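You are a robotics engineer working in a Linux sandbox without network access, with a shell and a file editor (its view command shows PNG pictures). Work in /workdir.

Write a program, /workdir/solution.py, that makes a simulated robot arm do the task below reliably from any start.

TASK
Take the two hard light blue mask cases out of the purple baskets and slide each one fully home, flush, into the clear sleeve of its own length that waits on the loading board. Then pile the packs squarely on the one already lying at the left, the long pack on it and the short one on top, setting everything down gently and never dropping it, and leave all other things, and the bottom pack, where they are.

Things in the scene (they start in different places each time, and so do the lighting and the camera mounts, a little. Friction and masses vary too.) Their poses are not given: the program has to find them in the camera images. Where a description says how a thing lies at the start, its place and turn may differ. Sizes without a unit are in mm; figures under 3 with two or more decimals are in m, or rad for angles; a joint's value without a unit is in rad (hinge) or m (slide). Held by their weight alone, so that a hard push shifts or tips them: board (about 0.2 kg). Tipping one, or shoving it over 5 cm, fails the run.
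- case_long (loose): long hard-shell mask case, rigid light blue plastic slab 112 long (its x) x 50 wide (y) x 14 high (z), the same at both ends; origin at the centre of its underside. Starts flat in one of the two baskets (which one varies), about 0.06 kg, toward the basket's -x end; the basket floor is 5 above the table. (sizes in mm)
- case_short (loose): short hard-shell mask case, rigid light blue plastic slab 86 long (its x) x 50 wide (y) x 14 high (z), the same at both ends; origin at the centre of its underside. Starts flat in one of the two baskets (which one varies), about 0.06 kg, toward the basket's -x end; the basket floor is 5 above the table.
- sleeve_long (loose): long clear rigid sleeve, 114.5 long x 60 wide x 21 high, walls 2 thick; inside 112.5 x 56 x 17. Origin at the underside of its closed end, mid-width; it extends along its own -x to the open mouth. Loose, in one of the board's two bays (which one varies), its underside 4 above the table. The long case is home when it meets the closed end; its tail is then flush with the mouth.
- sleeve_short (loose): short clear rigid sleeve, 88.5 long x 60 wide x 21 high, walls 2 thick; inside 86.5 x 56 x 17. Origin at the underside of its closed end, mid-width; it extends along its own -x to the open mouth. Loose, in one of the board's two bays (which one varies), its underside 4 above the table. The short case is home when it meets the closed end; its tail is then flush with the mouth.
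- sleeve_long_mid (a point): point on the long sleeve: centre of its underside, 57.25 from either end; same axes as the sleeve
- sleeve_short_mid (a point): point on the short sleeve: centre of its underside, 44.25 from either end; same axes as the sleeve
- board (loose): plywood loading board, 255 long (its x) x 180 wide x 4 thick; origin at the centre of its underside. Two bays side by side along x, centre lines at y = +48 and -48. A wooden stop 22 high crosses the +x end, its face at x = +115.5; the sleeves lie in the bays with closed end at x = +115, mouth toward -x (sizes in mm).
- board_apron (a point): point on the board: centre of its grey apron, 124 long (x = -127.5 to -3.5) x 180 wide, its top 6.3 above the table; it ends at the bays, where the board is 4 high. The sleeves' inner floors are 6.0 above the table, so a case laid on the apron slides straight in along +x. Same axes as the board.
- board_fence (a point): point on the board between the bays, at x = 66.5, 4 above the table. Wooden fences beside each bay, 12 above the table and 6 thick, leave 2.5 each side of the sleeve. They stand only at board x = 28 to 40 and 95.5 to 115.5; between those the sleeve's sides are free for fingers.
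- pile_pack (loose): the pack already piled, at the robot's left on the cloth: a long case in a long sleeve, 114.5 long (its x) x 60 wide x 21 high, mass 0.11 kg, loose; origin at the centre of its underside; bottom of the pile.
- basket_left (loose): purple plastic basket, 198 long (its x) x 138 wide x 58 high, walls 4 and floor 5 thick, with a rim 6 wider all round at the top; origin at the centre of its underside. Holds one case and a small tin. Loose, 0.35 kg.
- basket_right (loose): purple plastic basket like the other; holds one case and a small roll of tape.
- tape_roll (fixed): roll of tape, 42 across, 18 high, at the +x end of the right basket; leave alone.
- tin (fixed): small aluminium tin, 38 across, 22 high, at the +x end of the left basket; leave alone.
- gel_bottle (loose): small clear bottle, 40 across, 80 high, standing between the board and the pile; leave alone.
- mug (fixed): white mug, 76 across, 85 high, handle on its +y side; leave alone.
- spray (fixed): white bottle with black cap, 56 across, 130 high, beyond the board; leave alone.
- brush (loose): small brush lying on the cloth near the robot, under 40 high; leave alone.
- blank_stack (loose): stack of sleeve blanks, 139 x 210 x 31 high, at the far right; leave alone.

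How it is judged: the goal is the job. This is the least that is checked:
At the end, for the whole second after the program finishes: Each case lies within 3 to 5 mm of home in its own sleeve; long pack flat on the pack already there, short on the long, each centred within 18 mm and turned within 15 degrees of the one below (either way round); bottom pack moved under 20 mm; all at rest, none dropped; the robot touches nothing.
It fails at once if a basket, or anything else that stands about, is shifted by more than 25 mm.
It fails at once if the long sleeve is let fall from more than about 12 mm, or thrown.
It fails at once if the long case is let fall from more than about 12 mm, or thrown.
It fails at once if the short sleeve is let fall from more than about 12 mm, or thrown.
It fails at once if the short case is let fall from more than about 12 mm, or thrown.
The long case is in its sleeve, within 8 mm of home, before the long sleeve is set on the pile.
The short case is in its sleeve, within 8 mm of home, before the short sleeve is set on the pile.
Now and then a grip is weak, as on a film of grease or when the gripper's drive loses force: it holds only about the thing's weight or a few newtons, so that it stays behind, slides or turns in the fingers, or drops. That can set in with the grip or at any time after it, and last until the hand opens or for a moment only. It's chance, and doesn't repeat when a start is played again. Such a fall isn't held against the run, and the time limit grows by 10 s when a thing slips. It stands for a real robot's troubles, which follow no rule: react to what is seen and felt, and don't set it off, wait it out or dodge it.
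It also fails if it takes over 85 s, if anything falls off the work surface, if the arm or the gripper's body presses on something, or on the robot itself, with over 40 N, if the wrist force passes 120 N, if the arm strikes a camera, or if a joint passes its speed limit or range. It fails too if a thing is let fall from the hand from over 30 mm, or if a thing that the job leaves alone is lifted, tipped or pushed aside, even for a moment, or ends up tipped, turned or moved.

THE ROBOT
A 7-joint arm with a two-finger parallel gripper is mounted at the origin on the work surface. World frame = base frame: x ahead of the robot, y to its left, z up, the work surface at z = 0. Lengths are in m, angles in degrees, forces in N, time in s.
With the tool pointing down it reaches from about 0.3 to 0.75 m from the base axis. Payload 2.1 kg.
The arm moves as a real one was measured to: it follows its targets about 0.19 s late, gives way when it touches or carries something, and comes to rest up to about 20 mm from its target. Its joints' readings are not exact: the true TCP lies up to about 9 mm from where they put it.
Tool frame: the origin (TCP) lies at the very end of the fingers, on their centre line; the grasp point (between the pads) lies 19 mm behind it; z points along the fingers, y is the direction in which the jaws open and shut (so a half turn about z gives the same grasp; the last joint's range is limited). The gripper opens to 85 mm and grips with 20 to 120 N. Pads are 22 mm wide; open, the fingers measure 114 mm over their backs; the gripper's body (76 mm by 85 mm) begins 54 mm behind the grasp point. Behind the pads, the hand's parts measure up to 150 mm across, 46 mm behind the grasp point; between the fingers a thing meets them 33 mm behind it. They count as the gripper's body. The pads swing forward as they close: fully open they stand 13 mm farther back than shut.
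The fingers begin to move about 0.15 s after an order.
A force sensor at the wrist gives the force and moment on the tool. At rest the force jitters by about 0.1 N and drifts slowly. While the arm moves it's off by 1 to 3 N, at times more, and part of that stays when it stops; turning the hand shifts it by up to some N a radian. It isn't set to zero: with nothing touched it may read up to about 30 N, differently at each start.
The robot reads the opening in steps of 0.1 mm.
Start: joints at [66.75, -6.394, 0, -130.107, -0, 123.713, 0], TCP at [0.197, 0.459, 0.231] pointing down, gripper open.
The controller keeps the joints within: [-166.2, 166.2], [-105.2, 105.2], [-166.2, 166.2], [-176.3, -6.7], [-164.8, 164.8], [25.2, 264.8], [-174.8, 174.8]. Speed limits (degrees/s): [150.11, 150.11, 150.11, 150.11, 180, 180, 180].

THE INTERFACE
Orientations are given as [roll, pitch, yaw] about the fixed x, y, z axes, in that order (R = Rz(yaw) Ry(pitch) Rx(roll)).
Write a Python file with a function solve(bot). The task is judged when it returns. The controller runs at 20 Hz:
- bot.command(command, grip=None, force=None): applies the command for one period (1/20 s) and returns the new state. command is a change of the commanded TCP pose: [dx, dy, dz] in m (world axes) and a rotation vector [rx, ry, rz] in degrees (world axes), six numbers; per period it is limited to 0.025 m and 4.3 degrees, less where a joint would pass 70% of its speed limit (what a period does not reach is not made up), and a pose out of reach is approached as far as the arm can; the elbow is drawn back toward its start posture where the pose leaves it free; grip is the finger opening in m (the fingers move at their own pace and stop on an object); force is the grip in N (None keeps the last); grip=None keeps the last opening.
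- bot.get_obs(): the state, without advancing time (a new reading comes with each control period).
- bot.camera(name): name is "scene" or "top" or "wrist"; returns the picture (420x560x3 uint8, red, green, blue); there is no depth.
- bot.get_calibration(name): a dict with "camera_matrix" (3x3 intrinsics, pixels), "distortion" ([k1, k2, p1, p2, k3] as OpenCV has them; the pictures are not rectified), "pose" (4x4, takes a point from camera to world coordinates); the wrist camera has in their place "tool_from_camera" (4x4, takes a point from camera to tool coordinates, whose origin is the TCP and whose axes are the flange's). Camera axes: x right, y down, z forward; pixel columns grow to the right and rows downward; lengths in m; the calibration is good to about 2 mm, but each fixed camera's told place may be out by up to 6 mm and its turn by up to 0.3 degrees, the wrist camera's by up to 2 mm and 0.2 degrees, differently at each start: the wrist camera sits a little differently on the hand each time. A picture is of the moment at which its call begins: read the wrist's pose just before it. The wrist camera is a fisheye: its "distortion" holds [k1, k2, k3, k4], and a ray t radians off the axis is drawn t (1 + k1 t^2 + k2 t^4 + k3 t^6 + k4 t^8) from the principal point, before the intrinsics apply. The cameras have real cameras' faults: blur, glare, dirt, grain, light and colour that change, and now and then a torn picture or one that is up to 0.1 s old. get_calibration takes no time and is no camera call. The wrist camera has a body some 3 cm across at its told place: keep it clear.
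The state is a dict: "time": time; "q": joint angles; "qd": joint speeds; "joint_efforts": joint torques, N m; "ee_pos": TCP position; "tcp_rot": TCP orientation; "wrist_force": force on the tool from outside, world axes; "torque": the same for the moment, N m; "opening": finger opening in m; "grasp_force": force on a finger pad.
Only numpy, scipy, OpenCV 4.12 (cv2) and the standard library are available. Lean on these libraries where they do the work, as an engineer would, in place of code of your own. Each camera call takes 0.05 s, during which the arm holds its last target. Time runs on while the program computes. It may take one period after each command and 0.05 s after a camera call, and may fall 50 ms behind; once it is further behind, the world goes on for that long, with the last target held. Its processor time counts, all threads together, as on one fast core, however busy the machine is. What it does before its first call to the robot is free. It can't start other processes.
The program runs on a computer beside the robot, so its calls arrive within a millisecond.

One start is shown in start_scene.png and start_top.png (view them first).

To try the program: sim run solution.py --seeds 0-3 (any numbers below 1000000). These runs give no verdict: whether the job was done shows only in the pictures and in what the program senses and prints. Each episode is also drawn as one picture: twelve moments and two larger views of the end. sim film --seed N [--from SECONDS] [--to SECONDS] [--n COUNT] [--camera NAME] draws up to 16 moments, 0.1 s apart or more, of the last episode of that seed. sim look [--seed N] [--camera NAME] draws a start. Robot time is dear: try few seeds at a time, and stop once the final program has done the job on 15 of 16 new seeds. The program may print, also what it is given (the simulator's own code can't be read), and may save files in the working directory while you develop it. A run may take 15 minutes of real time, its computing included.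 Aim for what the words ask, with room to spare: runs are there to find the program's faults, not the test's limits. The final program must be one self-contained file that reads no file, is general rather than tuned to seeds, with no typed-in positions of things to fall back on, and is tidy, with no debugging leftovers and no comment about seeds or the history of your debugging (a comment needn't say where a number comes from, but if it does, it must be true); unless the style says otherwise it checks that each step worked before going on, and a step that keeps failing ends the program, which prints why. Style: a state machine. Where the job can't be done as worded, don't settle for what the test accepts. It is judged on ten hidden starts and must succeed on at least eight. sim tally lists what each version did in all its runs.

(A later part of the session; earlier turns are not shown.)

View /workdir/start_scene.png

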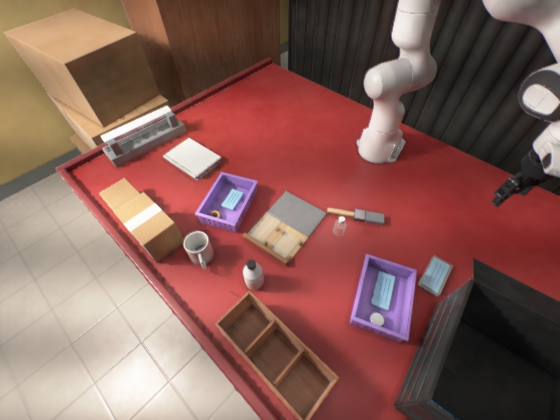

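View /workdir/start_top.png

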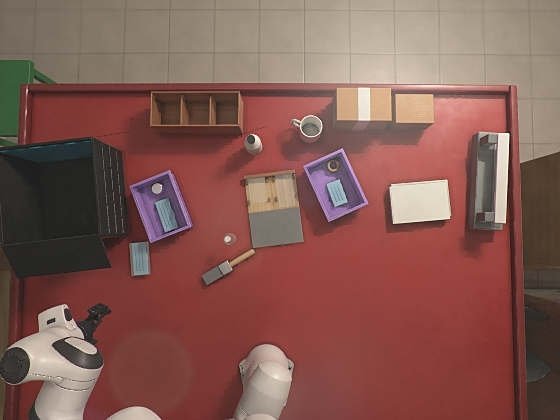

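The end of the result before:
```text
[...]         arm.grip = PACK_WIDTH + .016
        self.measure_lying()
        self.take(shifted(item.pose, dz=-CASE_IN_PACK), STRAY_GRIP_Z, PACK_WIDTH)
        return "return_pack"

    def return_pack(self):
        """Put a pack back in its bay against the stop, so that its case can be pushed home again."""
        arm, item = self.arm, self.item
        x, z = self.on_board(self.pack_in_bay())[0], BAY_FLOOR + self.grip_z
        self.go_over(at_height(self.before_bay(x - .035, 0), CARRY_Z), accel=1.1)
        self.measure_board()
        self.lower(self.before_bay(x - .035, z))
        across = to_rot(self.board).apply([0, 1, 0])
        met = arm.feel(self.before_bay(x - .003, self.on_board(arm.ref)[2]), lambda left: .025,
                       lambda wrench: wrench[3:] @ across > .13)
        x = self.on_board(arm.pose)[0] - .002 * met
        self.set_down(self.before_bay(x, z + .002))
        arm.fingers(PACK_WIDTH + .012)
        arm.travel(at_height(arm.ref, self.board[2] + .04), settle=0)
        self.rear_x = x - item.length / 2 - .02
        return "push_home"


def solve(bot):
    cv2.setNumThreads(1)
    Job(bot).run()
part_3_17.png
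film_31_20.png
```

```bash
cd /workdir && cat solution.py | sed -n 1,480p
```

```bash
cd /workdir && cat solution.py | sed -n 481,1000p; sim tally
```

```text
"""Load two mask cases into their sleeves and pile the packs.

A pose is [x, y, z, tilt about x, tilt about y, yaw] in m and rad. The hand's pose has zero tilt when
it points straight down. A case's pose, and the pile's, is that of the centre of its top face.
"""
from collections import Counter, deque
from dataclasses import dataclass

import cv2
import numpy as np
from scipy.ndimage import gaussian_filter1d
from scipy.optimize import least_squares
from scipy.spatial.transform import Rotation as Rot

# ------------------------------------------------------------------------------------- geometry

CASE_WIDTH, CASE_HEIGHT = .050, .014
PACK_WIDTH, PACK_HEIGHT = .060, .021
LONG, SHORT = .112, .086
SLEEVE_EXTRA = .0025                    # a sleeve is this much longer than its case
BASKET_FLOOR, APRON_TOP, BAY_FLOOR = .005, .0063, .004
BAY_Y, CLOSED_END_X, APRON_END_X = .048, .115, -.0035
CASE_IN_PACK = .016                     # height of a case's top over its sleeve's underside
PAD_HALF = .011
CARRY_Z = .105                          # clears the baskets, the gel bottle and the mug


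def flat(x, y, z, yaw):
    return np.array([x, y, z, 0, 0, yaw], float)


def to_rot(pose):
    return Rot.from_rotvec([pose[3], pose[4], 0]) * Rot.from_rotvec([0, 0, pose[5]])


def to_world(pose, points):
    return to_rot(pose).apply(points) + pose[:3]


def to_local(pose, points):
    return to_rot(pose).apply(np.asarray(points) - pose[:3], inverse=True)


def shifted(pose, dx=0., dy=0., dz=0., turn=0.):
    """The level pose reached by a step along a pose's own axes."""
    return flat(*to_world(flat(*pose[:3], pose[5]), [dx, dy, dz]), pose[5] + turn)


def at_height(pose, z):
    return flat(pose[0], pose[1], z, pose[5])


def rightward(pose, distance):
    return pose - [0, distance, 0, 0, 0, 0]


def facing_out(pose):
    """The same place, turned by half turns to suit the range of the last joint."""
    bearing = np.arctan2(pose[1], pose[0]) / 2
    return flat(*pose[:3], (pose[5] - bearing + np.pi / 2) % np.pi - np.pi / 2 + bearing)


def tip_setback(opening):
    """How far behind the TCP the finger tips stand, for links that swing on a 57 mm arc."""
    return .057 - np.sqrt(.057 ** 2 - (opening / 2 - .005) ** 2)


# --------------------------------------------------------------------------------------- vision

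# Typical colours. They are matched only by normalised correlation, so exposure matters little.
CLOTH, GREY, WOOD = (185, 70, 70), (150, 150, 150), (220, 195, 150)
PURPLE, BLUE, PALE_BLUE, HAZY_RED = (140, 100, 195), (140, 185, 205), (165, 190, 205), (175, 145, 150)
OPPONENT = np.float32([[1, -1, 0], [0, -1, 1], [0, .4, 0]])
NOT_RED, CYAN, YELLOW = (-.6, 1, 0), (-.8, 1, 0), (.5, .5, -1)

BOARD_LOOK = [(.145, .11, 0, CLOTH), (.1275, .09, 0, WOOD), (.062, .09, -.0655, GREY)]
BASKET_LOOK = [(.12, .09, 0, CLOTH), (.105, .075, 0, PURPLE), (.045, .022, -.02, (140, 150, 200))]
BOARD_EDGES = [((APRON_END_X, .09, APRON_TOP), (-.1275, .09, APRON_TOP), NOT_RED),
               ((-.1275, .09, APRON_TOP), (-.1275, -.09, APRON_TOP), NOT_RED),
               ((-.1275, -.09, APRON_TOP), (APRON_END_X, -.09, APRON_TOP), NOT_RED),
               ((APRON_END_X, .09, APRON_TOP), (APRON_END_X, -.09, APRON_TOP), YELLOW),
               ((0, -.09, BAY_FLOOR), (.1, -.09, BAY_FLOOR), NOT_RED),
               ((.1, .09, BAY_FLOOR), (0, .09, BAY_FLOOR), NOT_RED)]

# How far a pose may be from its guess.
PLANE_SPREAD = np.array([.02, .02, .0001, .001, .001, .1])
LEVEL_SPREAD = np.array([.02, .02, .01, .003, .003, .1])
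TILTED_SPREAD = np.array([.02, .02, .01, .03, .03, .1])
HELD_SPREAD = np.array([.02, .02, .005, .01, .1, .02])


def case_look(length, ground):
    return [(length / 2 + .016, CASE_WIDTH / 2 + .016, 0, ground), (length / 2, CASE_WIDTH / 2, 0, BLUE)]


def pack_look(length, under=0.):
    """A pack on the cloth, or on top of others that show for the length `under`."""
    return [(max(length, under) / 2 + .016, PACK_WIDTH / 2 + .014, 0, CLOTH),
            (length / 2 + .002, PACK_WIDTH / 2 + .001, 0, HAZY_RED),
            (max(length, under) / 2 - .001, CASE_WIDTH / 2 - .001, 0, PALE_BLUE)]


def case_edges(length):
    """The outline of a case's top face, which shows 1 mm inside its sides."""
    c = np.array([(1, -1, 0), (1, 1, 0), (-1, 1, 0), (-1, -1, 0)]) * (length / 2 - .001, CASE_WIDTH / 2 - .001, 0)
    return [(c[i], c[(i + 1) % 4], CYAN) for i in range(4)]


class View:
    """One picture, the place it was taken from, and which of its pixels are not hidden."""

    def __init__(self, image, calibration, hand=None, opening=None):
        self.image = image.astype(np.float32)
        self.K, self.D = calibration["camera_matrix"], calibration["distortion"]
        self.free = np.ones(image.shape[:2], np.float32)
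        if hand is None:
            self.lens, self.T = cv2, calibration["pose"]
        else:
            tool = np.eye(4)
            tool[:3, :3], tool[:3, 3] = to_rot(hand).as_matrix() * [1, -1, -1], hand[:3]
            self.lens, self.T = cv2.fisheye, tool @ calibration["tool_from_camera"]
            self.hide_hand(hand, opening / 2)

    def hide_hand(self, hand, half):
        finger = (-.012, .012), ((half - .001, 0), (half + .009, 0), (half - .001, .04), (half + .03, .04))
        links = (-.02, .02), ((half - .003, .04), (half + .03, .04), (.075, .075), (.004, .1))
        palm = (-.02, .06), ((0, .075), (.05, .075), (0, .12), (.05, .12))
        for side in (-1, 1):
            for xs, section in (finger, links, palm):
                self.hide(to_world(hand, [(x, side * y, z) for x in xs for y, z in section]))

    def hide(self, points):
        cv2.fillConvexPoly(self.free, cv2.convexHull(self.project(points).astype(np.int32)), 0)

    def project(self, points):
        local = ((np.reshape(points, (-1, 3)) - self.T[:3, 3]) @ self.T[:3, :3])[:, None]
        return self.lens.projectPoints(local, np.zeros(3), np.zeros(3), self.K, self.D)[0][:, 0]

    def sample(self, pixels, layer=None):
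        return cv2.remap(self.image if layer is None else layer, pixels.astype(np.float32), None, cv2.INTER_LINEAR)

    def plan(self, pose, half, cell):
        """The picture redrawn in a pose's xy plane: columns along its x, rows along its y."""
        n = int(np.ceil(half / cell / 8))
        gx, gy = np.meshgrid(*[np.arange(-n, n + 1) * 8 * cell] * 2)
        knots = self.project(to_world(pose, np.c_[gx.ravel(), gy.ravel(), np.zeros(gx.size)]))
        knots = knots.reshape(*gx.shape, 2).astype(np.float32)
        return self.sample(cv2.warpAffine(knots, np.float32([[8, 0, 0], [0, 8, 0]]), (16 * n + 1,) * 2))

    def patch(self, pose, half_x, half_y):
        """Colours along a rectangle's x, every half millimetre, averaged across it."""
        gx, gy = np.meshgrid(np.arange(-half_x, half_x + 1e-6, .0005), np.linspace(-half_y, half_y, 24))
        pixels = self.project(to_world(pose, np.c_[gx.ravel(), gy.ravel(), np.zeros(gx.size)]))
        return self.sample(pixels.reshape(*gx.shape, 2)).mean(0)


def paint(look, cell):
    """A template from (half length, half width, x of centre, colour) boxes; the first is the ground."""
    nx, ny = round(look[0][0] / cell), round(look[0][1] / cell)
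    x, y = np.meshgrid(np.arange(-nx, nx + 1) * cell, np.arange(-ny, ny + 1) * cell)
    out = np.zeros((*x.shape, 3)) + look[0][3]
    for hx, hy, cx, colour in look[1:]:
        cover = np.clip((hx - abs(x - cx)) / cell + .5, 0, 1) * np.clip((hy - abs(y)) / cell + .5, 0, 1)
        out += cover[..., None] * (colour - out)
    return out.astype(np.float32) @ OPPONENT.T


def search(view, look, around, reach, turns, cell, avoid=()):
    """Best match of a template near a pose, outside the (centre, radius) circles; returns (pose, score)."""
    template = paint(look, cell)
    ty, tx = np.array(template.shape[:2]) // 2
    plan = view.plan(around, reach + np.hypot(*look[0][:2]), cell) @ OPPONENT.T
    plan += 3 * np.random.default_rng(0).standard_normal(plan.shape, np.float32)    # blank areas must not match
    mid, n = len(plan) // 2, round(reach / cell)
    gx, gy = np.meshgrid(*[np.arange(-n, n + 1) * cell] * 2)
    best = (around, -1)
    for turn in np.radians(turns):
        A = np.array([[np.cos(turn), -np.sin(turn)], [np.sin(turn), np.cos(turn)]])
        turned = cv2.warpAffine(plan, np.c_[A, mid - A @ [n + tx, n + ty]], (2 * (n + tx) + 1, 2 * (n + ty) + 1),
                                flags=cv2.INTER_LINEAR | cv2.WARP_INVERSE_MAP)
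        score = cv2.matchTemplate(turned, template, cv2.TM_CCOEFF_NORMED)
        score[np.hypot(gx, gy) > reach] = -1
        frame = shifted(around, turn=turn)
        for centre, radius in avoid:
            x, y, _ = to_local(frame, centre[:3])
            score[np.hypot(gx - x, gy - y) < radius] = -1
        _, top, _, (i, j) = cv2.minMaxLoc(score)
        if top > best[1]:
            best = (shifted(frame, gx[j, i], gy[j, i]), top)
    return best


def search_table(view, look, height, turns, avoid=()):
    """Search all that the arm can reach, coarsely and then finely."""
    pose, _ = search(view, look, flat(.5, 0, height, 0), .5, turns, .008, avoid)
    return search(view, look, pose, .012, range(-8, 9, 2), .003)


def search_any(view, looks, around, reach, turns, cell, heights, avoid=()):
    """Best match of any of the templates at any of these heights."""
    return max((search(view, look, at_height(around, z), reach, turns, cell, avoid) for look in looks for z in heights),
               key=lambda match: match[1])


def fit_edges(view, edges, guess, spread, spans=(7, 3)):
    """Refine a pose until the model's edges fall on the picture's.

    An edge is (start, end, colour weights): seen from above, the weighted colour falls from its left
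    to its right. `spread` is the guess's uncertainty. Returns (pose, share of visible points that fit).
    """
    points, along, weights = [], [], []
    for start, end, weight in edges:
        run = np.subtract(end, start)
        count = max(8, int(np.linalg.norm(run) / .005))
        points.append(start + np.linspace(.08, .92, count)[:, None] * run)
        along.append(np.tile(run / np.linalg.norm(run), (count, 1)))
        weights.append(np.tile(weight, (count, 1)))
    points, along, weights = map(np.vstack, (points, along, weights))
    pose, share = guess.copy(), 0.
    for span in spans:
        pixels = view.project(to_world(pose, points))
        tangent = view.project(to_world(pose, points + .001 * along)) - pixels
        tangent /= np.linalg.norm(tangent, axis=1)[:, None]
        normal = np.c_[-tangent[:, 1], tangent[:, 0]]
        steps = np.arange(-span - 1.5, span + 1.6, .25)
        grid = pixels[:, None] + steps[:, None] * normal[:, None]
        colours = sum(view.sample(grid + k * tangent[:, None]) for k in (-1.5, 0, 1.5)) / 3
        fall = -4 * gaussian_filter1d((colours * weights[:, None]).sum(2), 3, order=1, mode="nearest")
        peak = fall[:, 4:-4].argmax(1) + 4
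        visible = view.sample(grid, view.free).min(1) > .5
        use = visible & (fall[np.arange(len(peak)), peak] > 2.5) & (abs(steps[peak]) < span + .4)
        if use.sum() < 12:
            return guess, 0.
        found = (pixels + steps[peak][:, None] * normal)[use]

        def misfit(p):
            return ((view.project(to_world(p, points[use])) - found) * normal[use]).sum(1)

        def cost(p):
            error = misfit(p)
            return np.r_[error / (1 + (error * 5 / span) ** 2) ** .3, (p - guess) / spread]

        pose = least_squares(cost, pose, x_scale=spread, max_nfev=8).x
        share = (abs(misfit(pose)) < 1).sum() / visible.sum()
    return pose, share


def tail_offset(view, foot):
    """How far along x a case's tail is from where its foot should be; returns ([offset], contrast)."""
    colours = view.patch(foot, .03, .018)
    rise = gaussian_filter1d(colours[:, 2] - colours[:, 0], 2, order=1, mode="nearest")
    return np.array([rise.argmax() * .0005 - .03]), 5 * rise.max()


def short_sleeve_vote(view, board):
    """Positive if the short sleeve is in the +y bay: it leaves bare, yellower wood before its mouth."""
    def yellowness(x, y, half_x):
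        r, g, b = view.patch(shifted(board, x, y, .015), half_x, .02).mean(0)
        return (r + g - 2 * b) / (r + g + b + 1)

    return sum(side * (yellowness(.014, side * BAY_Y, .007) - yellowness(.066, side * BAY_Y, .02)) for side in (1, -1))


# ------------------------------------------------------------------------------------------ arm

DT = .05
DH = [(0, .333, 0), (0, 0, -90), (0, .316, 90), (.0825, 0, 90), (-.0825, .384, -90), (0, 0, 90), (.088, 0, 90)]
FLANGE, TOOL = .107, .1734
SENSOR_TO_TIPS = .19
# Stiffness, damping and friction of the arm, fitted to its logged response to test moves.
JOINT_K, FLANGE_K = np.diag([37., 25, 50, 21, 34, 27, 10]), np.diag([390., 380, 360, 15, 15, 15])
JOINT_B, FLANGE_B = np.diag([5.6, 5.7, 5.5, 4.9, 2.5, 2.1, .9]), np.diag([32., 32, 32, 2, 2, 2])
FRICTION = np.array([.72, .96, .65, .81, .71, .84, .44])
GRIP_FORCE = 40
SAG_FORCE = 3.
ELBOW_RETURN = .7
TRIM_CLIP = np.array([.003, .003, .003, .015, .015, .015])


def arm_model(q):
    """TCP Jacobian and joint-space stiffness, damping and rough inertia."""
    T, origins, axes = np.eye(4), [], []
    for (a, d, alpha), angle in zip(DH, q):
        ca, sa, c, s = np.cos(np.radians(alpha)), np.sin(np.radians(alpha)), np.cos(angle), np.sin(angle)
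        T = T @ np.array([[c, -s, 0, a], [s * ca, c * ca, -sa, -sa * d], [s * sa, c * sa, ca, ca * d], [0, 0, 0, 1]])
        origins.append(T[:3, 3])
        axes.append(T[:3, 2])
    origins, axes = np.array(origins), np.array(axes)

    def jacobian(point, joints=7):
        return np.vstack([np.cross(axes, point - origins).T, axes.T]) * (np.arange(7) < joints)

    flange = origins[6] + FLANGE * axes[6]
    Jf, Je, Jw = jacobian(flange), jacobian(origins[3], 3)[:3], jacobian(origins[4], 4)[:3]
    inertia = .12 * np.eye(7) + 6 * Je.T @ Je + 3.3 * Jw.T @ Jw + 2 * Jf[:3].T @ Jf[:3]
    return jacobian(flange + TOOL * axes[6]), JOINT_K + Jf.T @ FLANGE_K @ Jf, JOINT_B + Jf.T @ FLANGE_B @ Jf, inertia


class Trouble(Exception):
    """A step did not work; `state` is where to carry on."""

    def __init__(self, reason, state=None):
        super().__init__(reason)
        self.state = state


class Arm:
    """Makes the soft, sticky arm follow a reference to about a millimetre, and works the gripper."""

    def __init__(self, bot):
        self.bot = bot
        self.tilt_error = np.zeros(2)       # of the joints' reading, about the radial and tangential axes
        self.yaw_error = 0.
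        self.wrenches = deque(maxlen=5)
        self.contact = np.zeros(6)          # the wrench that stopped the last move
        self.read(bot.get_obs())
        self.sent = flat(*self.pose[:3], self.pose[5])
        self.refs = [self.pose] * 5
        self.trim = np.zeros(7)
        self.grip, self.squeeze = None, GRIP_FORCE
        self.held_width = None

    def read(self, obs):
        R = Rot.from_euler("xyz", obs["tcp_rot"], degrees=True).as_matrix()
        self.obs, self.opening, self.pad_force = obs, obs["opening"], obs["grasp_force"]
        self.wrench = np.r_[obs["wrist_force"], obs["torque"]]
        self.wrenches.append(self.wrench)
        self.pose = np.r_[obs["ee_pos"], R[1, 2], -R[0, 2], np.arctan2(R[1, 0], R[0, 0]) - self.yaw_error]
        self.pose[3:5] -= self.bearing() @ self.tilt_error

    def bearing(self):
        c, s = self.pose[:2] / np.linalg.norm(self.pose[:2])
        return np.array([[c, -s], [s, c]])

    def correct_reading(self, tilt, yaw):
        """Take in how far the hand's reported orientation was found to be out."""
        self.tilt_error += self.bearing().T @ tilt
        self.yaw_error += yaw
        self.sent[5] -= yaw
        self.read(self.obs)
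        self.refs = [self.pose] * 5

    @property
    def ref(self):
        return self.refs[0]

    def step(self, ref):
        """One period: cancel the arm's inertia, damping and friction, and feed back what is left."""
        r = self.refs = [ref] + self.refs[:4]
        q, qd = np.radians(self.obs["q"]), np.radians(self.obs["qd"])
        J, K, B, M = arm_model(q)
        Ji = np.linalg.pinv(J)
        error = .7 * r[3] + .3 * r[4] - self.pose
        ahead = error + .055 * ((r[2] - r[4]) / (2 * DT) - J @ qd)
        speed, accel = Ji @ (r[0] - r[2]) / (2 * DT), Ji @ (r[0] - 2 * r[1] + r[2]) / DT ** 2
        wanted = speed + 4 * Ji @ ahead - ELBOW_RETURN * q[2] * (np.eye(7) - Ji @ J)[:, 2]
        self.trim = .995 * self.trim + .07 * K @ Ji @ np.clip(error, -TRIM_CLIP, TRIM_CLIP)
        torque = M @ accel + B @ speed + .95 * FRICTION * np.tanh(wanted / .01) + SAG_FORCE * J[2] + self.trim
        delta = r[1] + ahead + J @ np.linalg.solve(K, torque) - self.sent
        delta[:3] /= max(1, np.linalg.norm(delta[:3]) / .024)
        delta[3:] /= max(1, np.linalg.norm(delta[3:]) / .07)
        turn = (to_rot(self.sent + delta) * to_rot(self.sent).inv()).as_rotvec(degrees=True)
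        self.sent = self.sent + delta
        self.read(self.bot.command([*delta[:3], *turn], self.grip, self.squeeze))

    def hold(self, seconds):
        for _ in range(round(seconds / DT)):
            self.step(self.ref)

    def halt(self):
        self.refs = [flat(*self.pose[:3], self.ref[5])] * 5

    def brake(self):
        velocity = self.refs[0] - self.refs[1]
        for share in (.8, .6, .4, .2, 0):
            self.step(self.ref + share * velocity)

    def check_hold(self):
        """Stop and report it if the fingers have closed on nothing."""
        if self.held_width and self.opening < self.held_width - .006:
            self.held_width = None
            self.brake()
            raise Trouble("it slipped from the fingers", "lost")

    def move(self, *targets, speed=.42, accel=1.3, limit=15., settle=.15, least_grip=0.):
        """Go smoothly through the targets.

        Returns False, having stopped, on meeting `limit` newtons or if the pads press less than `least_grip`.
        """
        start, rest = self.ref, np.median(self.wrenches, axis=0)
        legs = np.diff([start, *targets], axis=0)
        distance, angle = np.linalg.norm(legs[:, :3], axis=1), abs(legs[:, 5])
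        times = np.max([1.875 * distance / speed, np.sqrt(5.77 * distance / accel), 1.6 * angle,
                        np.full(len(legs), .25)], axis=0)
        begins = np.r_[0, np.cumsum(times[:-1] - .4 * np.minimum(times[:-1], times[1:]))]
        for t in np.arange(DT, (begins + times).max() + settle + DT, DT):
            u = np.clip((t - begins) / times, 0, 1)
            self.step(start + (u ** 3 * (10 - 15 * u + 6 * u ** 2)) @ legs)
            self.check_hold()
            self.contact = self.wrench - rest
            if np.linalg.norm(self.contact[:3]) > limit:
                self.halt()
                return False
            if self.pad_force < least_grip:
                self.brake()
                return False
        return True

    def travel(self, *targets, **options):
        if not self.move(*targets, **options):
            raise Trouble("the hand met something on its way")

    def feel(self, target, speed, stopped):
        """Go straight to the target, unless `stopped(change of wrench)` holds for two periods.

        `speed(distance left)` sets the pace. Returns whether it was stopped.
        """
        self.hold(.2)
        rest, trim, start = np.median(self.wrenches, axis=0), self.trim, self.ref
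        length = np.linalg.norm(target[:3] - start[:3]) + 1e-6
        done, pace, hits, spare = 0., 0., 0, 4
        while spare:
            pace = min(pace + .2 * DT, speed(length - done))
            done = min(length, done + pace * DT)
            spare -= done == length
            self.step(start + (target - start) * done / length)
            self.check_hold()
            self.contact = self.wrench - rest
            hits = hits + 1 if stopped(self.contact) else 0
            if hits == 2:
                self.trim = trim
                self.halt()
                return True
        return False

    def fingers(self, opening):
        """Move the fingers and wait until they arrive or stop on something."""
        self.grip, self.held_width = opening, None
        self.hold(.2)
        for _ in range(20):
            before = self.opening
            self.step(self.ref)
            if abs(self.opening - before) < .0003 or abs(self.opening - opening) < .001:
                break

    def grasp(self, width):
        """Close on a thing of this width; if that is not what the fingers find, open them again."""
        was = self.opening
        self.squeeze = GRIP_FORCE
        self.fingers(0.)
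        if abs(self.opening - width) < .004:
            self.held_width = width
            return True
        self.fingers(was)
        return False


# ------------------------------------------------------------------------------------------ job

# Height of the TCP over the underside of the thing gripped.
CASE_GRIP_Z = .0035 - tip_setback(CASE_WIDTH)
PACK_GRIP_Z = .004 - tip_setback(PACK_WIDTH)
STRAY_GRIP_Z = .008 - tip_setback(PACK_WIDTH)       # keeps the tips above the board's fences
ENTRY_SHIFTS = (0, .0015, -.0015, .003, -.003)      # sideways, for successive tries at a sleeve's mouth


@dataclass
class Item:
    """A case and its sleeve."""
    name: str
    length: float
    pose: np.ndarray = None                 # of the case, wherever it was last known to lie
    bay_y: float = 0.
    stage: str = "case"                     # "case", "pack" in its bay, "stray" pack, or "piled"
    disturbed: bool = False                 # it has fallen, so its height and tilt are unknown
    entry_tries: int = 0
    pushes: int = 0

    @property
    def looks(self):
```

```text
        bare = [case_look(self.length, ground) for ground in (CLOTH, PURPLE, GREY, WOOD)]
        return bare if self.stage == "case" else bare + [pack_look(self.length)]

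    @property
    def mouth_x(self):
        return CLOSED_END_X - self.length - SLEEVE_EXTRA


class Job:
    """The state machine. Each state is a method that returns the name of the next, or raises Trouble.

    survey > view_pile > view_board > choose, and then for the long and the short case:
        pick_case > lay_case > enter_case > push_home > choose > pick_pack > pile_pack > check_pile > choose
    After a slip:
        lost > find > choose > pick_case, or > pick_stray > return_pack > push_home; drag_clear makes room to grip
    """

    TRIES = 5

    def __init__(self, bot):
        self.bot, self.arm = bot, Arm(bot)
        self.calibration = {name: bot.get_calibration(name) for name in ("top", "wrist")}
        self.items = [Item("long", LONG), Item("short", SHORT)]
        self.item = self.items[0]
        self.board = self.pile = None       # the board's underside and the pile's top face
        self.pile_in_doubt = False
        self.aside = 0.                     # how far right of the pile the hand must keep to pass the bin
        self.bay_vote = 0.
        self.in_hand = np.zeros(2)          # where the wrist camera puts a held case, from the TCP
        self.grip_z = 0.                    # height of the TCP over the underside of what is held
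        self.blocked_side = 0               # which finger last came down on something: +1 left, -1 right
        self.tail_x = 0.                    # from the TCP: the tail of the case in a held pack
        self.rear_x = 0.                    # on the board: the end of what is to be pushed home

    def run(self):
        state, failures = "survey", Counter()
        while state != "done":
            try:
                state = getattr(self, state)()
            except Trouble as trouble:
                print(f"{self.arm.obs['time']:.1f} s, {state} ({self.item.name}): {trouble}")
                failures[state, self.item.name] += 1
                if failures[state, self.item.name] == self.TRIES:
                    print(f"Stopping: {state} failed {self.TRIES} times.")
                    return
                state = trouble.state or state
        print(f"Both packs are piled, at {self.arm.obs['time']:.1f} s.")

    # ---- measuring

    def top_view(self):
        frames = [self.bot.camera("top") for _ in range(3)]
        return View(cv2.GaussianBlur(np.median(frames, axis=0), (0, 0), .6), self.calibration["top"])

    def wrist_view(self):
        self.arm.read(self.bot.get_obs())
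        return View(self.bot.camera("wrist"), self.calibration["wrist"], self.arm.pose, self.arm.opening)

    def measure(self, fit, spread=(.001, .001, .002, .01, .01, .012), least=.55):
        """Fit wrist pictures until two agree, as one may be torn or stale. Returns their mean, or None."""
        poses = []
        for _ in range(5):
            pose, quality = fit(self.wrist_view())
            if quality >= least:
                for other in poses:
                    if (abs(pose - other) < spread).all():
                        return (pose + other) / 2
                poses.append(pose)
            self.arm.hold(DT)
        return None

    def measure_pile(self, guess, length):
        look = pack_look(length, .9 * LONG)

        def fit(view):
            pose, _ = search(view, look, guess, .025, range(-9, 10, 3), .002)
            return search(view, look, pose, .003, np.arange(-2, 2.1, .5), .0007)

        return self.measure(fit, (.002, .002, 1, 1, 1, .02))

    def measure_board(self):
        pose = self.measure(lambda view: fit_edges(view, BOARD_EDGES, self.board, LEVEL_SPREAD, (13, 4, 3)))
        if pose is None:
            raise Trouble("the board's edges are not where they were")
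        self.board = flat(*pose[:3], pose[5])

    def measure_lying(self):
        """Look at the case from above and note its pose. The height of a fallen one is told by its size."""
        item = self.item
        self.go_over(at_height(shifted(facing_out(item.pose), .02), max(.09, item.pose[2] + .06)))
        view, ground = self.wrist_view(), self.board[2] + BASKET_FLOOR + CASE_HEIGHT
        if item.disturbed:
            heights = ground + np.arange(0, .07, .012)
            guess, _ = search_any(view, item.looks, item.pose, .03, range(-12, 13, 4), .003, [item.pose[2]])
            guess, _ = search_any(view, item.looks, guess, .01, [0], .002, heights)
            guess[2] = ground - .001 if guess[2] < heights[2] else guess[2]
            pose = self.measure(lambda view: search_any(view, item.looks, guess, .006, range(-3, 4), .001, [guess[2]]),
                                (.002, .002, 1, 1, 1, .04))
        else:
            (guess, score), (_, other_score) = (
                search(view, case_look(length, PURPLE), item.pose, .034, range(-15, 16, 3), .002)
                for length in (item.length, LONG + SHORT - item.length))
            if item is self.items[0] and other_score > score + .03:
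                item.pose, self.items[1].pose = self.items[1].pose, item.pose
                raise Trouble("this is the other case")
            pose = self.measure(lambda view: fit_edges(view, case_edges(item.length), guess, PLANE_SPREAD))
        if pose is None:
            raise Trouble("the wrist camera does not find it", "find")
        item.pose = facing_out(pose)

    def measure_held_case(self, grip_z):
        """Where the held case is from the TCP, as the wrist camera has it; unchanged if it cannot be made out."""
        def fit(view):
            hand = self.arm.pose
            guess = np.r_[to_world(hand, [*self.in_hand, CASE_HEIGHT - grip_z]), hand[3:]]
            pose, share = fit_edges(view, case_edges(self.item.length), guess, HELD_SPREAD, (9, 4, 3))
            return to_local(hand, pose[:3])[:2], share

        held = self.measure(fit, (.0015, .001))
        return self.in_hand if held is None else held

    def measure_tail(self, foot):
        offset = self.measure(lambda view: tail_offset(view, foot), .0011, least=12)
        return None if offset is None else offset[0]

    def on_board(self, pose):
        return to_local(self.board, pose[:3])

    # ---- moving

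    def go_over(self, target, **options):
        """Go to the target; if it is not close by, cross at carrying height."""
        arm, path = self.arm, [target]
        if np.linalg.norm(target[:2] - arm.ref[:2]) > .04:
            if target[2] < CARRY_Z - .02:
                path.insert(0, at_height(target, CARRY_Z))
            if arm.ref[2] < CARRY_Z - .02:
                path.insert(0, at_height(arm.ref, CARRY_Z))
        arm.travel(*path, **options)

    def before_bay(self, x, z, y=0.):
        """The hand's pose on the bay's centre line, at this x and z of the board."""
        return shifted(self.board, x, self.item.bay_y - self.in_hand[1] + y, z)

    def beside_pile(self, x):
        """A place over the pile that keeps the hand away from the tall bin at its left."""
        return at_height(rightward(shifted(self.pile, x), .035), CARRY_Z)

    def straddle(self, target, width):
        """Come down round a thing. A basket's rim may stop the finger links a little above a case's full depth."""
        arm, item = self.arm, self.item
        leeway = .009 if width == CASE_WIDTH else .002
        clear = arm.move(at_height(target, max(target[2] + .017, arm.ref[2] - .01)), shifted(target, dz=.005),
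                         speed=.08 if item.disturbed else .2, limit=6)
        if clear or arm.pose[2] < target[2] + .0075:
            clear = not arm.feel(target, lambda left: .012, lambda wrench: wrench[2] > 2)
        if clear:
            return
        if arm.pose[2] > target[2] + leeway:
            force, moment = to_rot(arm.pose).apply(arm.contact.reshape(2, 3), inverse=True)
            self.blocked_side = np.sign(moment[0] - SENSOR_TO_TIPS * force[1])
            arm.move(shifted(arm.ref, dz=.03), limit=50)
            state = None
            if item.disturbed and item.stage == "pack":
                item.stage, state = "stray", "find"
            elif item.disturbed:
                state = "drag_clear"
            item.disturbed = True
            raise Trouble("the fingers met something on the way down", state)
        swing = tip_setback(arm.opening) - tip_setback(width)
        arm.move(at_height(target, np.clip(target[2] + .006, arm.pose[2], arm.pose[2] + swing)), settle=0)

    def take(self, underside, grip_z, width):
        """Grip a thing and lift it to carrying height. If the grip goes weak on the way up, put it back and regrip."""
        arm = self.arm
        self.straddle(shifted(underside, dz=grip_z), width)
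        start, opening = arm.ref, arm.opening
        for least_grip in (.75 * GRIP_FORCE, .75 * GRIP_FORCE, 0):
            if not arm.grasp(width):
                raise Trouble("the fingers did not close on it", "lost")
            self.grip_z = arm.pose[2] - underside[2]
            if arm.move(at_height(start, max(CARRY_Z, start[2] + .03)), settle=0, least_grip=least_grip):
                return
            print(f"{arm.obs['time']:.1f} s: the grip is not sound, so it is taken afresh")
            if arm.pose[2] > start[2] + .02:
                self.lower(start)
            self.set_down(start)
            arm.fingers(opening)
            arm.move(start, settle=0)
        raise Trouble("it cannot be lifted", "lost")

    def lower(self, rest, speed=.2):
        """Bring what is held to just over its place. Returns False, having backed off, if it meets something."""
        arm = self.arm
        if arm.move(at_height(rest, max(rest[2] + .02, arm.ref[2] - .005)), shifted(rest, dz=.01), speed=speed, limit=5.5):
            return True
        contact = arm.contact
        arm.move(shifted(arm.ref, dz=.005) + np.r_[.004 * contact[:2] / np.linalg.norm(contact[:3]), 0, 0, 0, 0], limit=30)
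        arm.contact = contact
        return False

    def set_down(self, rest):
        """Feel down until what is held rests; `rest` is where the hand should then be. Returns whether it does.

        A thing that has turned in the fingers touches early, and is pressed level under a lighter grip.
        """
        arm = self.arm
        if np.linalg.norm(arm.ref[:2] - rest[:2]) > .001:
            arm.move(at_height(rest, arm.ref[2]), speed=.05)

        def resting(wrench):
            early = arm.pose[2] > rest[2] + .005
            if early and wrench[2] > 3:
                arm.squeeze = 20
            return wrench[2] > (9 if early else 1.5)

        return arm.feel(shifted(rest, dz=-.005), lambda left: np.clip(3 * (left - .007), .012, .03), resting)

    # ---- states: finding things

    def survey(self):
        view = self.top_view()
        board, score = search_table(view, BOARD_LOOK, .005, range(-50, 51, 10))
        scores, baskets = [score], []
        for _ in range(2):
            basket, score = search_table(view, BASKET_LOOK, .05, range(-60, 61, 15), [(b, .13) for b in baskets])
            baskets.append(basket)
            scores.append(score)
        taken = [(board, .12)] + [(basket, .1) for basket in baskets]
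        pile, score = search_table(view, pack_look(LONG), PACK_HEIGHT, range(-90, 90, 12), taken)
        if min(score, *scores) < .4:
            raise Trouble("the board, a basket or the pile is not to be seen")
        self.pile = facing_out(pile)
        self.board, _ = fit_edges(view, BOARD_EDGES, at_height(board, 0), PLANE_SPREAD, (3, 2))
        self.bay_vote = short_sleeve_vote(view, self.board)
        matches = [[search(view, case_look(item.length, PURPLE), at_height(basket, BASKET_FLOOR + CASE_HEIGHT),
                           .05, range(-24, 25, 4), .003) for basket in baskets] for item in self.items]
        long_in = int(matches[0][1][1] + matches[1][0][1] > matches[0][0][1] + matches[1][1][1])
        self.items[0].pose, self.items[1].pose = matches[0][long_in][0], matches[1][1 - long_in][0]
        return "view_pile"

    def view_pile(self):
        self.arm.grip = .07
        self.go_over(self.beside_pile(.02))
        pose = self.measure_pile(self.pile, LONG)
        if pose is None:
            raise Trouble("the wrist camera does not find the pile")
        self.pile, self.pile_in_doubt, self.aside = pose, False, 0.
        return "choose" if self.item.bay_y else "view_board"

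    def view_board(self):
        """Measure the board from two places, which also shows how far the hand's tilt and yaw readings are out."""
        arm, hands, boards = self.arm, [], []
        arm.grip = .085
        for x in (-.03, .07):
            arm.travel(shifted(self.board, x, 0, CARRY_Z + .01), settle=.25)
            guess, _ = search(self.wrist_view(), BOARD_LOOK, at_height(self.board, .005), .025, range(-4, 5, 2), .003)
            pose = self.measure(lambda view: fit_edges(view, BOARD_EDGES, at_height(guess, 0), TILTED_SPREAD, (9, 4, 3)))
            if pose is None:
                raise Trouble("the wrist camera does not find the board")
            hands.append(arm.pose)
            boards.append(pose)
        self.bay_vote += short_sleeve_vote(self.wrist_view(), pose)
        self.items[1].bay_y = np.copysign(BAY_Y, self.bay_vote)
        self.items[0].bay_y = -self.items[1].bay_y
        step, drift = (hands[0] - hands[1])[:3], (boards[1] - boards[0])[:3]
        error = np.r_[0, 0, 0, np.mean(boards, axis=0)[3:5], np.cross(step, drift)[2] / (step @ step)]
        centre = arm.pose[:3] + to_local(error, pose[:3] - arm.pose[:3])
        self.board = flat(*centre, pose[5] - error[5])
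        self.pile[5] -= error[5]
        for thing in (self.pile, *(item.pose for item in self.items)):
            thing[2] += self.board[2]
        arm.correct_reading(error[3:5], error[5])
        return "choose"

    def choose(self):
        for item in self.items:
            if item.stage != "piled":
                self.item = item
                pile_hidden = item.stage == "stray" and np.linalg.norm(item.pose[:2] - self.pile[:2]) < .05
                if self.pile_in_doubt and not pile_hidden:
                    return "view_pile"
                return {"case": "pick_case", "pack": "pick_pack", "stray": "pick_stray"}[item.stage]
        return "done"

    # ---- states: the case

    def pick_case(self):
        arm, item = self.arm, self.item
        arm.grip = CASE_WIDTH + .012
        self.measure_lying()
        self.take(shifted(item.pose, dz=-CASE_HEIGHT), CASE_GRIP_Z, CASE_WIDTH)
        arm.hold(.1)
        self.in_hand[0] = 0
        self.in_hand = self.measure_held_case(self.grip_z)
        return "lay_case"

    def lay_case(self):
        """Lay the case on the apron, let it settle flat, and take it again at full depth."""
        arm, item = self.arm, self.item
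        x = APRON_END_X - .005 - item.length / 2 - self.in_hand[0]
        self.go_over(at_height(self.before_bay(x, 0), CARRY_Z), settle=0)
        rest = self.before_bay(x, APRON_TOP + self.grip_z)
        self.lower(rest)
        self.set_down(rest)
        item.pose = shifted(self.board, x, item.bay_y, APRON_TOP + CASE_HEIGHT)
        arm.fingers(CASE_WIDTH + .005)
        arm.move(self.before_bay(x, APRON_TOP + CASE_GRIP_Z), settle=0)
        if not arm.grasp(CASE_WIDTH):
            raise Trouble("the case is not between the fingers", "lost")
        return "enter_case"

    def enter_case(self):
        """Guide the case's nose into the mouth, and on until the fingers are near the sleeve."""
        arm, item = self.arm, self.item
        arm.move(shifted(arm.ref, dz=arm.pose[2] - arm.ref[2] + .0008), settle=.05)
        self.measure_board()
        self.in_hand[0] = self.measure_held_case(CASE_GRIP_Z)[0]
        z, y = self.on_board(arm.ref)[2], ENTRY_SHIFTS[item.entry_tries % len(ENTRY_SHIFTS)]
        touch_x = item.mouth_x - item.length / 2 - self.in_hand[0]
        arm.travel(self.before_bay(touch_x - .008, z, y), accel=.5, limit=8, settle=.05)
        board_before, across = self.board, to_rot(self.board).apply([0, 1, 0])

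        # The light board slides under about 1 N. That shows best in the wrist's moment, and in the picture.
        caught = arm.feel(self.before_bay(touch_x + .006, z, y), lambda left: .018,
                          lambda wrench: wrench[3:] @ across > .12 + .1 * max(0, wrench[2]))
        self.measure_board()
        if caught or to_local(board_before, self.board[:3])[0] > .0025:
            item.entry_tries += 1
            arm.move(self.before_bay(touch_x - .009, z - .0008, y), accel=.5)
            arm.fingers(CASE_WIDTH + .005)
            arm.grasp(CASE_WIDTH)
            raise Trouble("the case caught on the sleeve's mouth")
        arm.travel(self.before_bay(item.mouth_x - PAD_HALF - .008, z, y), speed=.08, limit=6, settle=.1)
        self.rear_x = self.on_board(arm.pose)[0] + self.in_hand[0] - item.length / 2
        arm.fingers(CASE_WIDTH + .012)
        return "push_home"

    def push_home(self):
        """Get behind the case and push it with two finger tips until the pads feel the stop."""
        arm, item = self.arm, self.item
        z, home_x = APRON_TOP + .005, item.mouth_x - PAD_HALF
        behind = self.before_bay(self.rear_x - PAD_HALF - .008, z)
        arm.travel(at_height(behind, max(behind[2], arm.ref[2])), behind, limit=8, settle=0)
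        arm.fingers(.022)
        pads = []

        def stopped(wrench):
            pads.append(arm.pad_force)
            near = self.on_board(arm.pose)[0] > home_x - .005
            return pads[-1] > max(.2, 2 * np.median(pads)) if near else len(pads) > 4 and min(pads[-4:]) > .35

        met = arm.feel(self.before_bay(home_x + .006, z), lambda left: np.clip(3.5 * (left - .008), .01, .07), stopped)
        end, board_before = arm.pose, self.board
        arm.move(shifted(arm.ref, -.005), settle=0)
        self.measure_board()
        self.rear_x = self.on_board(end)[0] + PAD_HALF
        if self.rear_x < item.mouth_x - .005:
            raise Trouble("the case jammed short of home")
        if not met and to_local(board_before, self.board[:3])[0] < .0035:
            raise Trouble("the push did not meet the stop")
        item.pushes += 1
        arm.travel(shifted(arm.ref, dz=.035), settle=0)
        item.stage, item.disturbed = "pack", False
        return "choose"

    # ---- states: the pack

    def pack_in_bay(self):
        return self.before_bay((self.item.mouth_x + CLOSED_END_X) / 2 + .001, BAY_FLOOR)

    def pick_pack(self):
        """See from over the mouth that the case is flush, and take the pack between the fences."""
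        arm, item = self.arm, self.item
        arm.grip = PACK_WIDTH + .014
        above = self.before_bay(item.mouth_x + .06, .048)
        if np.linalg.norm(above[:2] - arm.ref[:2]) > .12:
            self.go_over(above)
        else:
            arm.travel(at_height(arm.ref, above[2]), above)
        self.measure_board()
        item.pose = shifted(self.pack_in_bay(), dz=CASE_IN_PACK)
        offset = self.measure_tail(shifted(self.board, item.mouth_x + .0005, item.bay_y, APRON_TOP))
        if item.disturbed and (offset is None or offset > .006):
            item.stage = "stray"
            raise Trouble("the pack is not in its bay", "find")
        if offset is not None and offset < (-.002 if item.pushes < 2 else -.003):
            self.rear_x = item.mouth_x + offset
            raise Trouble(f"the case stands out by {-1000 * offset:.0f} mm", "push_home")
        self.tail_x = item.mouth_x + .0005 - self.on_board(self.pack_in_bay())[0]
        self.take(self.pack_in_bay(), PACK_GRIP_Z, PACK_WIDTH)
        return "pile_pack"

    def pile_pack(self):
        """Carry the pack to just short of the pile, see that the case has not slid, and set it down."""
        arm = self.arm
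        arm.travel(self.beside_pile(-.035), accel=1.1)
        offset = self.measure_tail(shifted(arm.pose, self.tail_x, 0, .002 - self.grip_z))
        if offset is not None and not -.0025 < offset < .005:
            raise Trouble("the pack has turned in the fingers, or the case has slid in it", "return_pack")
        for _ in range(4):
            rest = rightward(shifted(self.pile, .001, -self.in_hand[1], self.grip_z), self.aside)
            if self.lower(rest, speed=.14) or arm.contact[1] > -2 or self.aside >= .012:
                break
            self.aside += .004
        if not self.set_down(rest):
            self.pile_in_doubt = True
            raise Trouble("the pile was not felt under the pack", "return_pack")
        return "check_pile"

    def check_pile(self):
        arm, item = self.arm, self.item
        arm.fingers(PACK_WIDTH + .012)
        top = rightward(shifted(self.pile, dz=PACK_HEIGHT), self.aside)
        if self.aside:
            arm.move(rightward(arm.ref, .003), settle=0)
        while not arm.move(at_height(arm.ref, CARRY_Z), speed=.15 if self.aside else .25, limit=6, settle=0):
            if arm.ref[1] < top[1] - .03:
                raise Trouble("the hand cannot rise from the pile")
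            arm.move(rightward(arm.ref, .004), limit=30)
        arm.travel(shifted(self.beside_pile(.05), dz=.01))
        pose = self.measure_pile(top, item.length)
        if pose is None or np.linalg.norm(pose[:2] - top[:2]) > .01 or abs(pose[5] - top[5]) > np.radians(6):
            item.stage, item.disturbed, self.pile_in_doubt = "stray", True, True
            item.pose = shifted(top if pose is None else pose, dz=CASE_IN_PACK - PACK_HEIGHT)
            raise Trouble("the pack does not lie squarely on the pile", "pick_stray")
        self.pile, item.stage = shifted(self.pile, dz=PACK_HEIGHT), "piled"
        return "choose"

    # ---- states: recovering from a slip

    def lost(self):
        arm, item = self.arm, self.item
        item.disturbed = True
        from_pile = to_local(self.pile, arm.pose[:3])
        if item.stage != "case" and np.hypot(*from_pile[:2]) < .006 + self.aside and from_pile[2] < .03:
            return "check_pile"
        if np.linalg.norm(arm.pose[:2] - item.pose[:2]) < .015 and item.stage != "stray":
            return "choose"
        item.stage = "case" if item.stage == "case" else "stray"
        item.pose = arm.ref
        return "find"

    def find(self):
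        """Look from high up for a case, bare or in its sleeve, near where it was lost."""
        arm, item = self.arm, self.item
        around, ground = facing_out(item.pose), self.board[2] + CASE_IN_PACK
        arm.grip = .07
        above = at_height(shifted(around, .04), .17)
        arm.travel(at_height(arm.ref, max(CARRY_Z, arm.ref[2] + .01)), above)
        others = [(other.pose, .035) for other in self.items if other is not item and other.stage == "case"]
        view = self.wrist_view()
        pose, _ = search_any(view, item.looks, around, .17, range(-90, 90, 12), .005, [ground + .01],
                             others + [(self.pile, .04)])
        pose, score = search_any(view, item.looks, pose, .015, range(-8, 9, 4), .002, ground + np.array([0, .025, .05]))
        if score < .6:
            if np.linalg.norm(around[:2] - self.pile[:2]) > .12:
                raise Trouble("it is not to be seen")
            pose, _ = search_any(view, item.looks, self.pile, .04, range(-40, 41, 5), .002, [self.pile[2] + CASE_IN_PACK])
        item.pose, item.disturbed = pose, True
        self.pile_in_doubt |= np.linalg.norm(pose[:2] - self.pile[:2]) < .14
        return "choose"

    def drag_clear(self):
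        """Press on a fallen thing's top with shut fingers and draw it away from what is in one finger's way."""
        arm, item = self.arm, self.item
        press = shifted(item.pose, dy=-.008 * self.blocked_side)
        arm.grip = 0.
        arm.travel(at_height(press, max(arm.ref[2], press[2] + .04)), shifted(press, dz=.018), speed=.2, limit=6)
        if arm.feel(shifted(press, dz=-.008), lambda left: .025, lambda wrench: wrench[2] > 1.5):
            arm.move(shifted(arm.ref, dz=-.002), shifted(arm.ref, 0, -.03 * self.blocked_side, -.002), speed=.07)
            item.pose = shifted(item.pose, dy=-.025 * self.blocked_side)
        arm.travel(shifted(arm.ref, dz=.03), settle=0)
        return "choose"

    def pick_stray(self):
        arm, item = self.arm, self.item
        arm.grip = PACK_WIDTH + .016
        self.measure_lying()
        self.take(shifted(item.pose, dz=-CASE_IN_PACK), STRAY_GRIP_Z, PACK_WIDTH)
        return "return_pack"

    def return_pack(self):
        """Put a pack back in its bay against the stop, so that its case can be pushed home again."""
        arm, item = self.arm, self.item
        x, z = self.on_board(self.pack_in_bay())[0], BAY_FLOOR + self.grip_z
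        self.go_over(at_height(self.before_bay(x - .035, 0), CARRY_Z), accel=1.1)
        self.measure_board()
        self.lower(self.before_bay(x - .035, z))
        across = to_rot(self.board).apply([0, 1, 0])
        met = arm.feel(self.before_bay(x - .003, self.on_board(arm.ref)[2]), lambda left: .025,
                       lambda wrench: wrench[3:] @ across > .13)
        x = self.on_board(arm.pose)[0] - .002 * met
        self.set_down(self.before_bay(x, z + .002))
        arm.fingers(PACK_WIDTH + .012)
        arm.travel(at_height(arm.ref, self.board[2] + .04), settle=0)
        self.rear_x = x - item.length / 2 - .02
        return "push_home"


def solve(bot):
    cv2.setNumThreads(1)
    Job(bot).run()
versions 1-1: 1 runs
version 2, dev/p1.py: 2 runs, on seeds 0-1; peak wrist force 2 N, highest fall 0 mm, largest shift of a thing to be left alone 0 mm
version 3, dev/p2.py: 1 runs, on seeds 2; peak wrist force 1 N, highest fall 0 mm, largest shift of a thing to be left alone 0 mm
version 4, dev/logged.py: 1 runs, on seeds 2; peak wrist force 14 N, highest fall 0 mm, largest shift of a thing to be left alone 3 mm
version 5, dev/logged.py: 1 runs, on seeds 2; peak wrist force 8 N, highest fall 2 mm, largest shift of a thing to be left alone 13 mm
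version 6, dev/logged.py: 1 runs, on seeds 2; peak wrist force 10 N, highest fall 2 mm, largest shift of a thing to be left alone 3 mm
version 7, dev/logged.py: 4 runs, on seeds 0-3; peak wrist force 9 N, highest fall 2 mm, largest shift of a thing to be left alone 10 mm
version 8, dev/logged.py: 6 runs, on seeds 4-9; peak wrist force 20 N, highest fall 2 mm, largest shift of a thing to be left alone 3 mm
version 9, dev/logged.py: 1 runs, on seeds 7; peak wrist force 8 N, highest fall 1 mm, largest shift of a thing to be left alone 3 mm
version 10, dev/logged.py: 4 runs, on seeds 10-13; peak wrist force 14 N, highest fall 82 mm, largest shift of a thing to be left alone 52 mm
version 11, dev/logged.py: 4 runs, on seeds 12-15; peak wrist force 20 N, highest fall 73 mm, largest shift of a thing to be left alone 20 mm
version 12, dev/logged.py: 1 runs, on seeds 16; peak wrist force 8 N, highest fall 1 mm, largest shift of a thing to be left alone 14 mm
version 13, dev/logged.py: 4 runs, on seeds 17-20; peak wrist force 14 N, highest fall 81 mm, largest shift of a thing to be left alone 5 mm
The program as it stands hasn't run.
```

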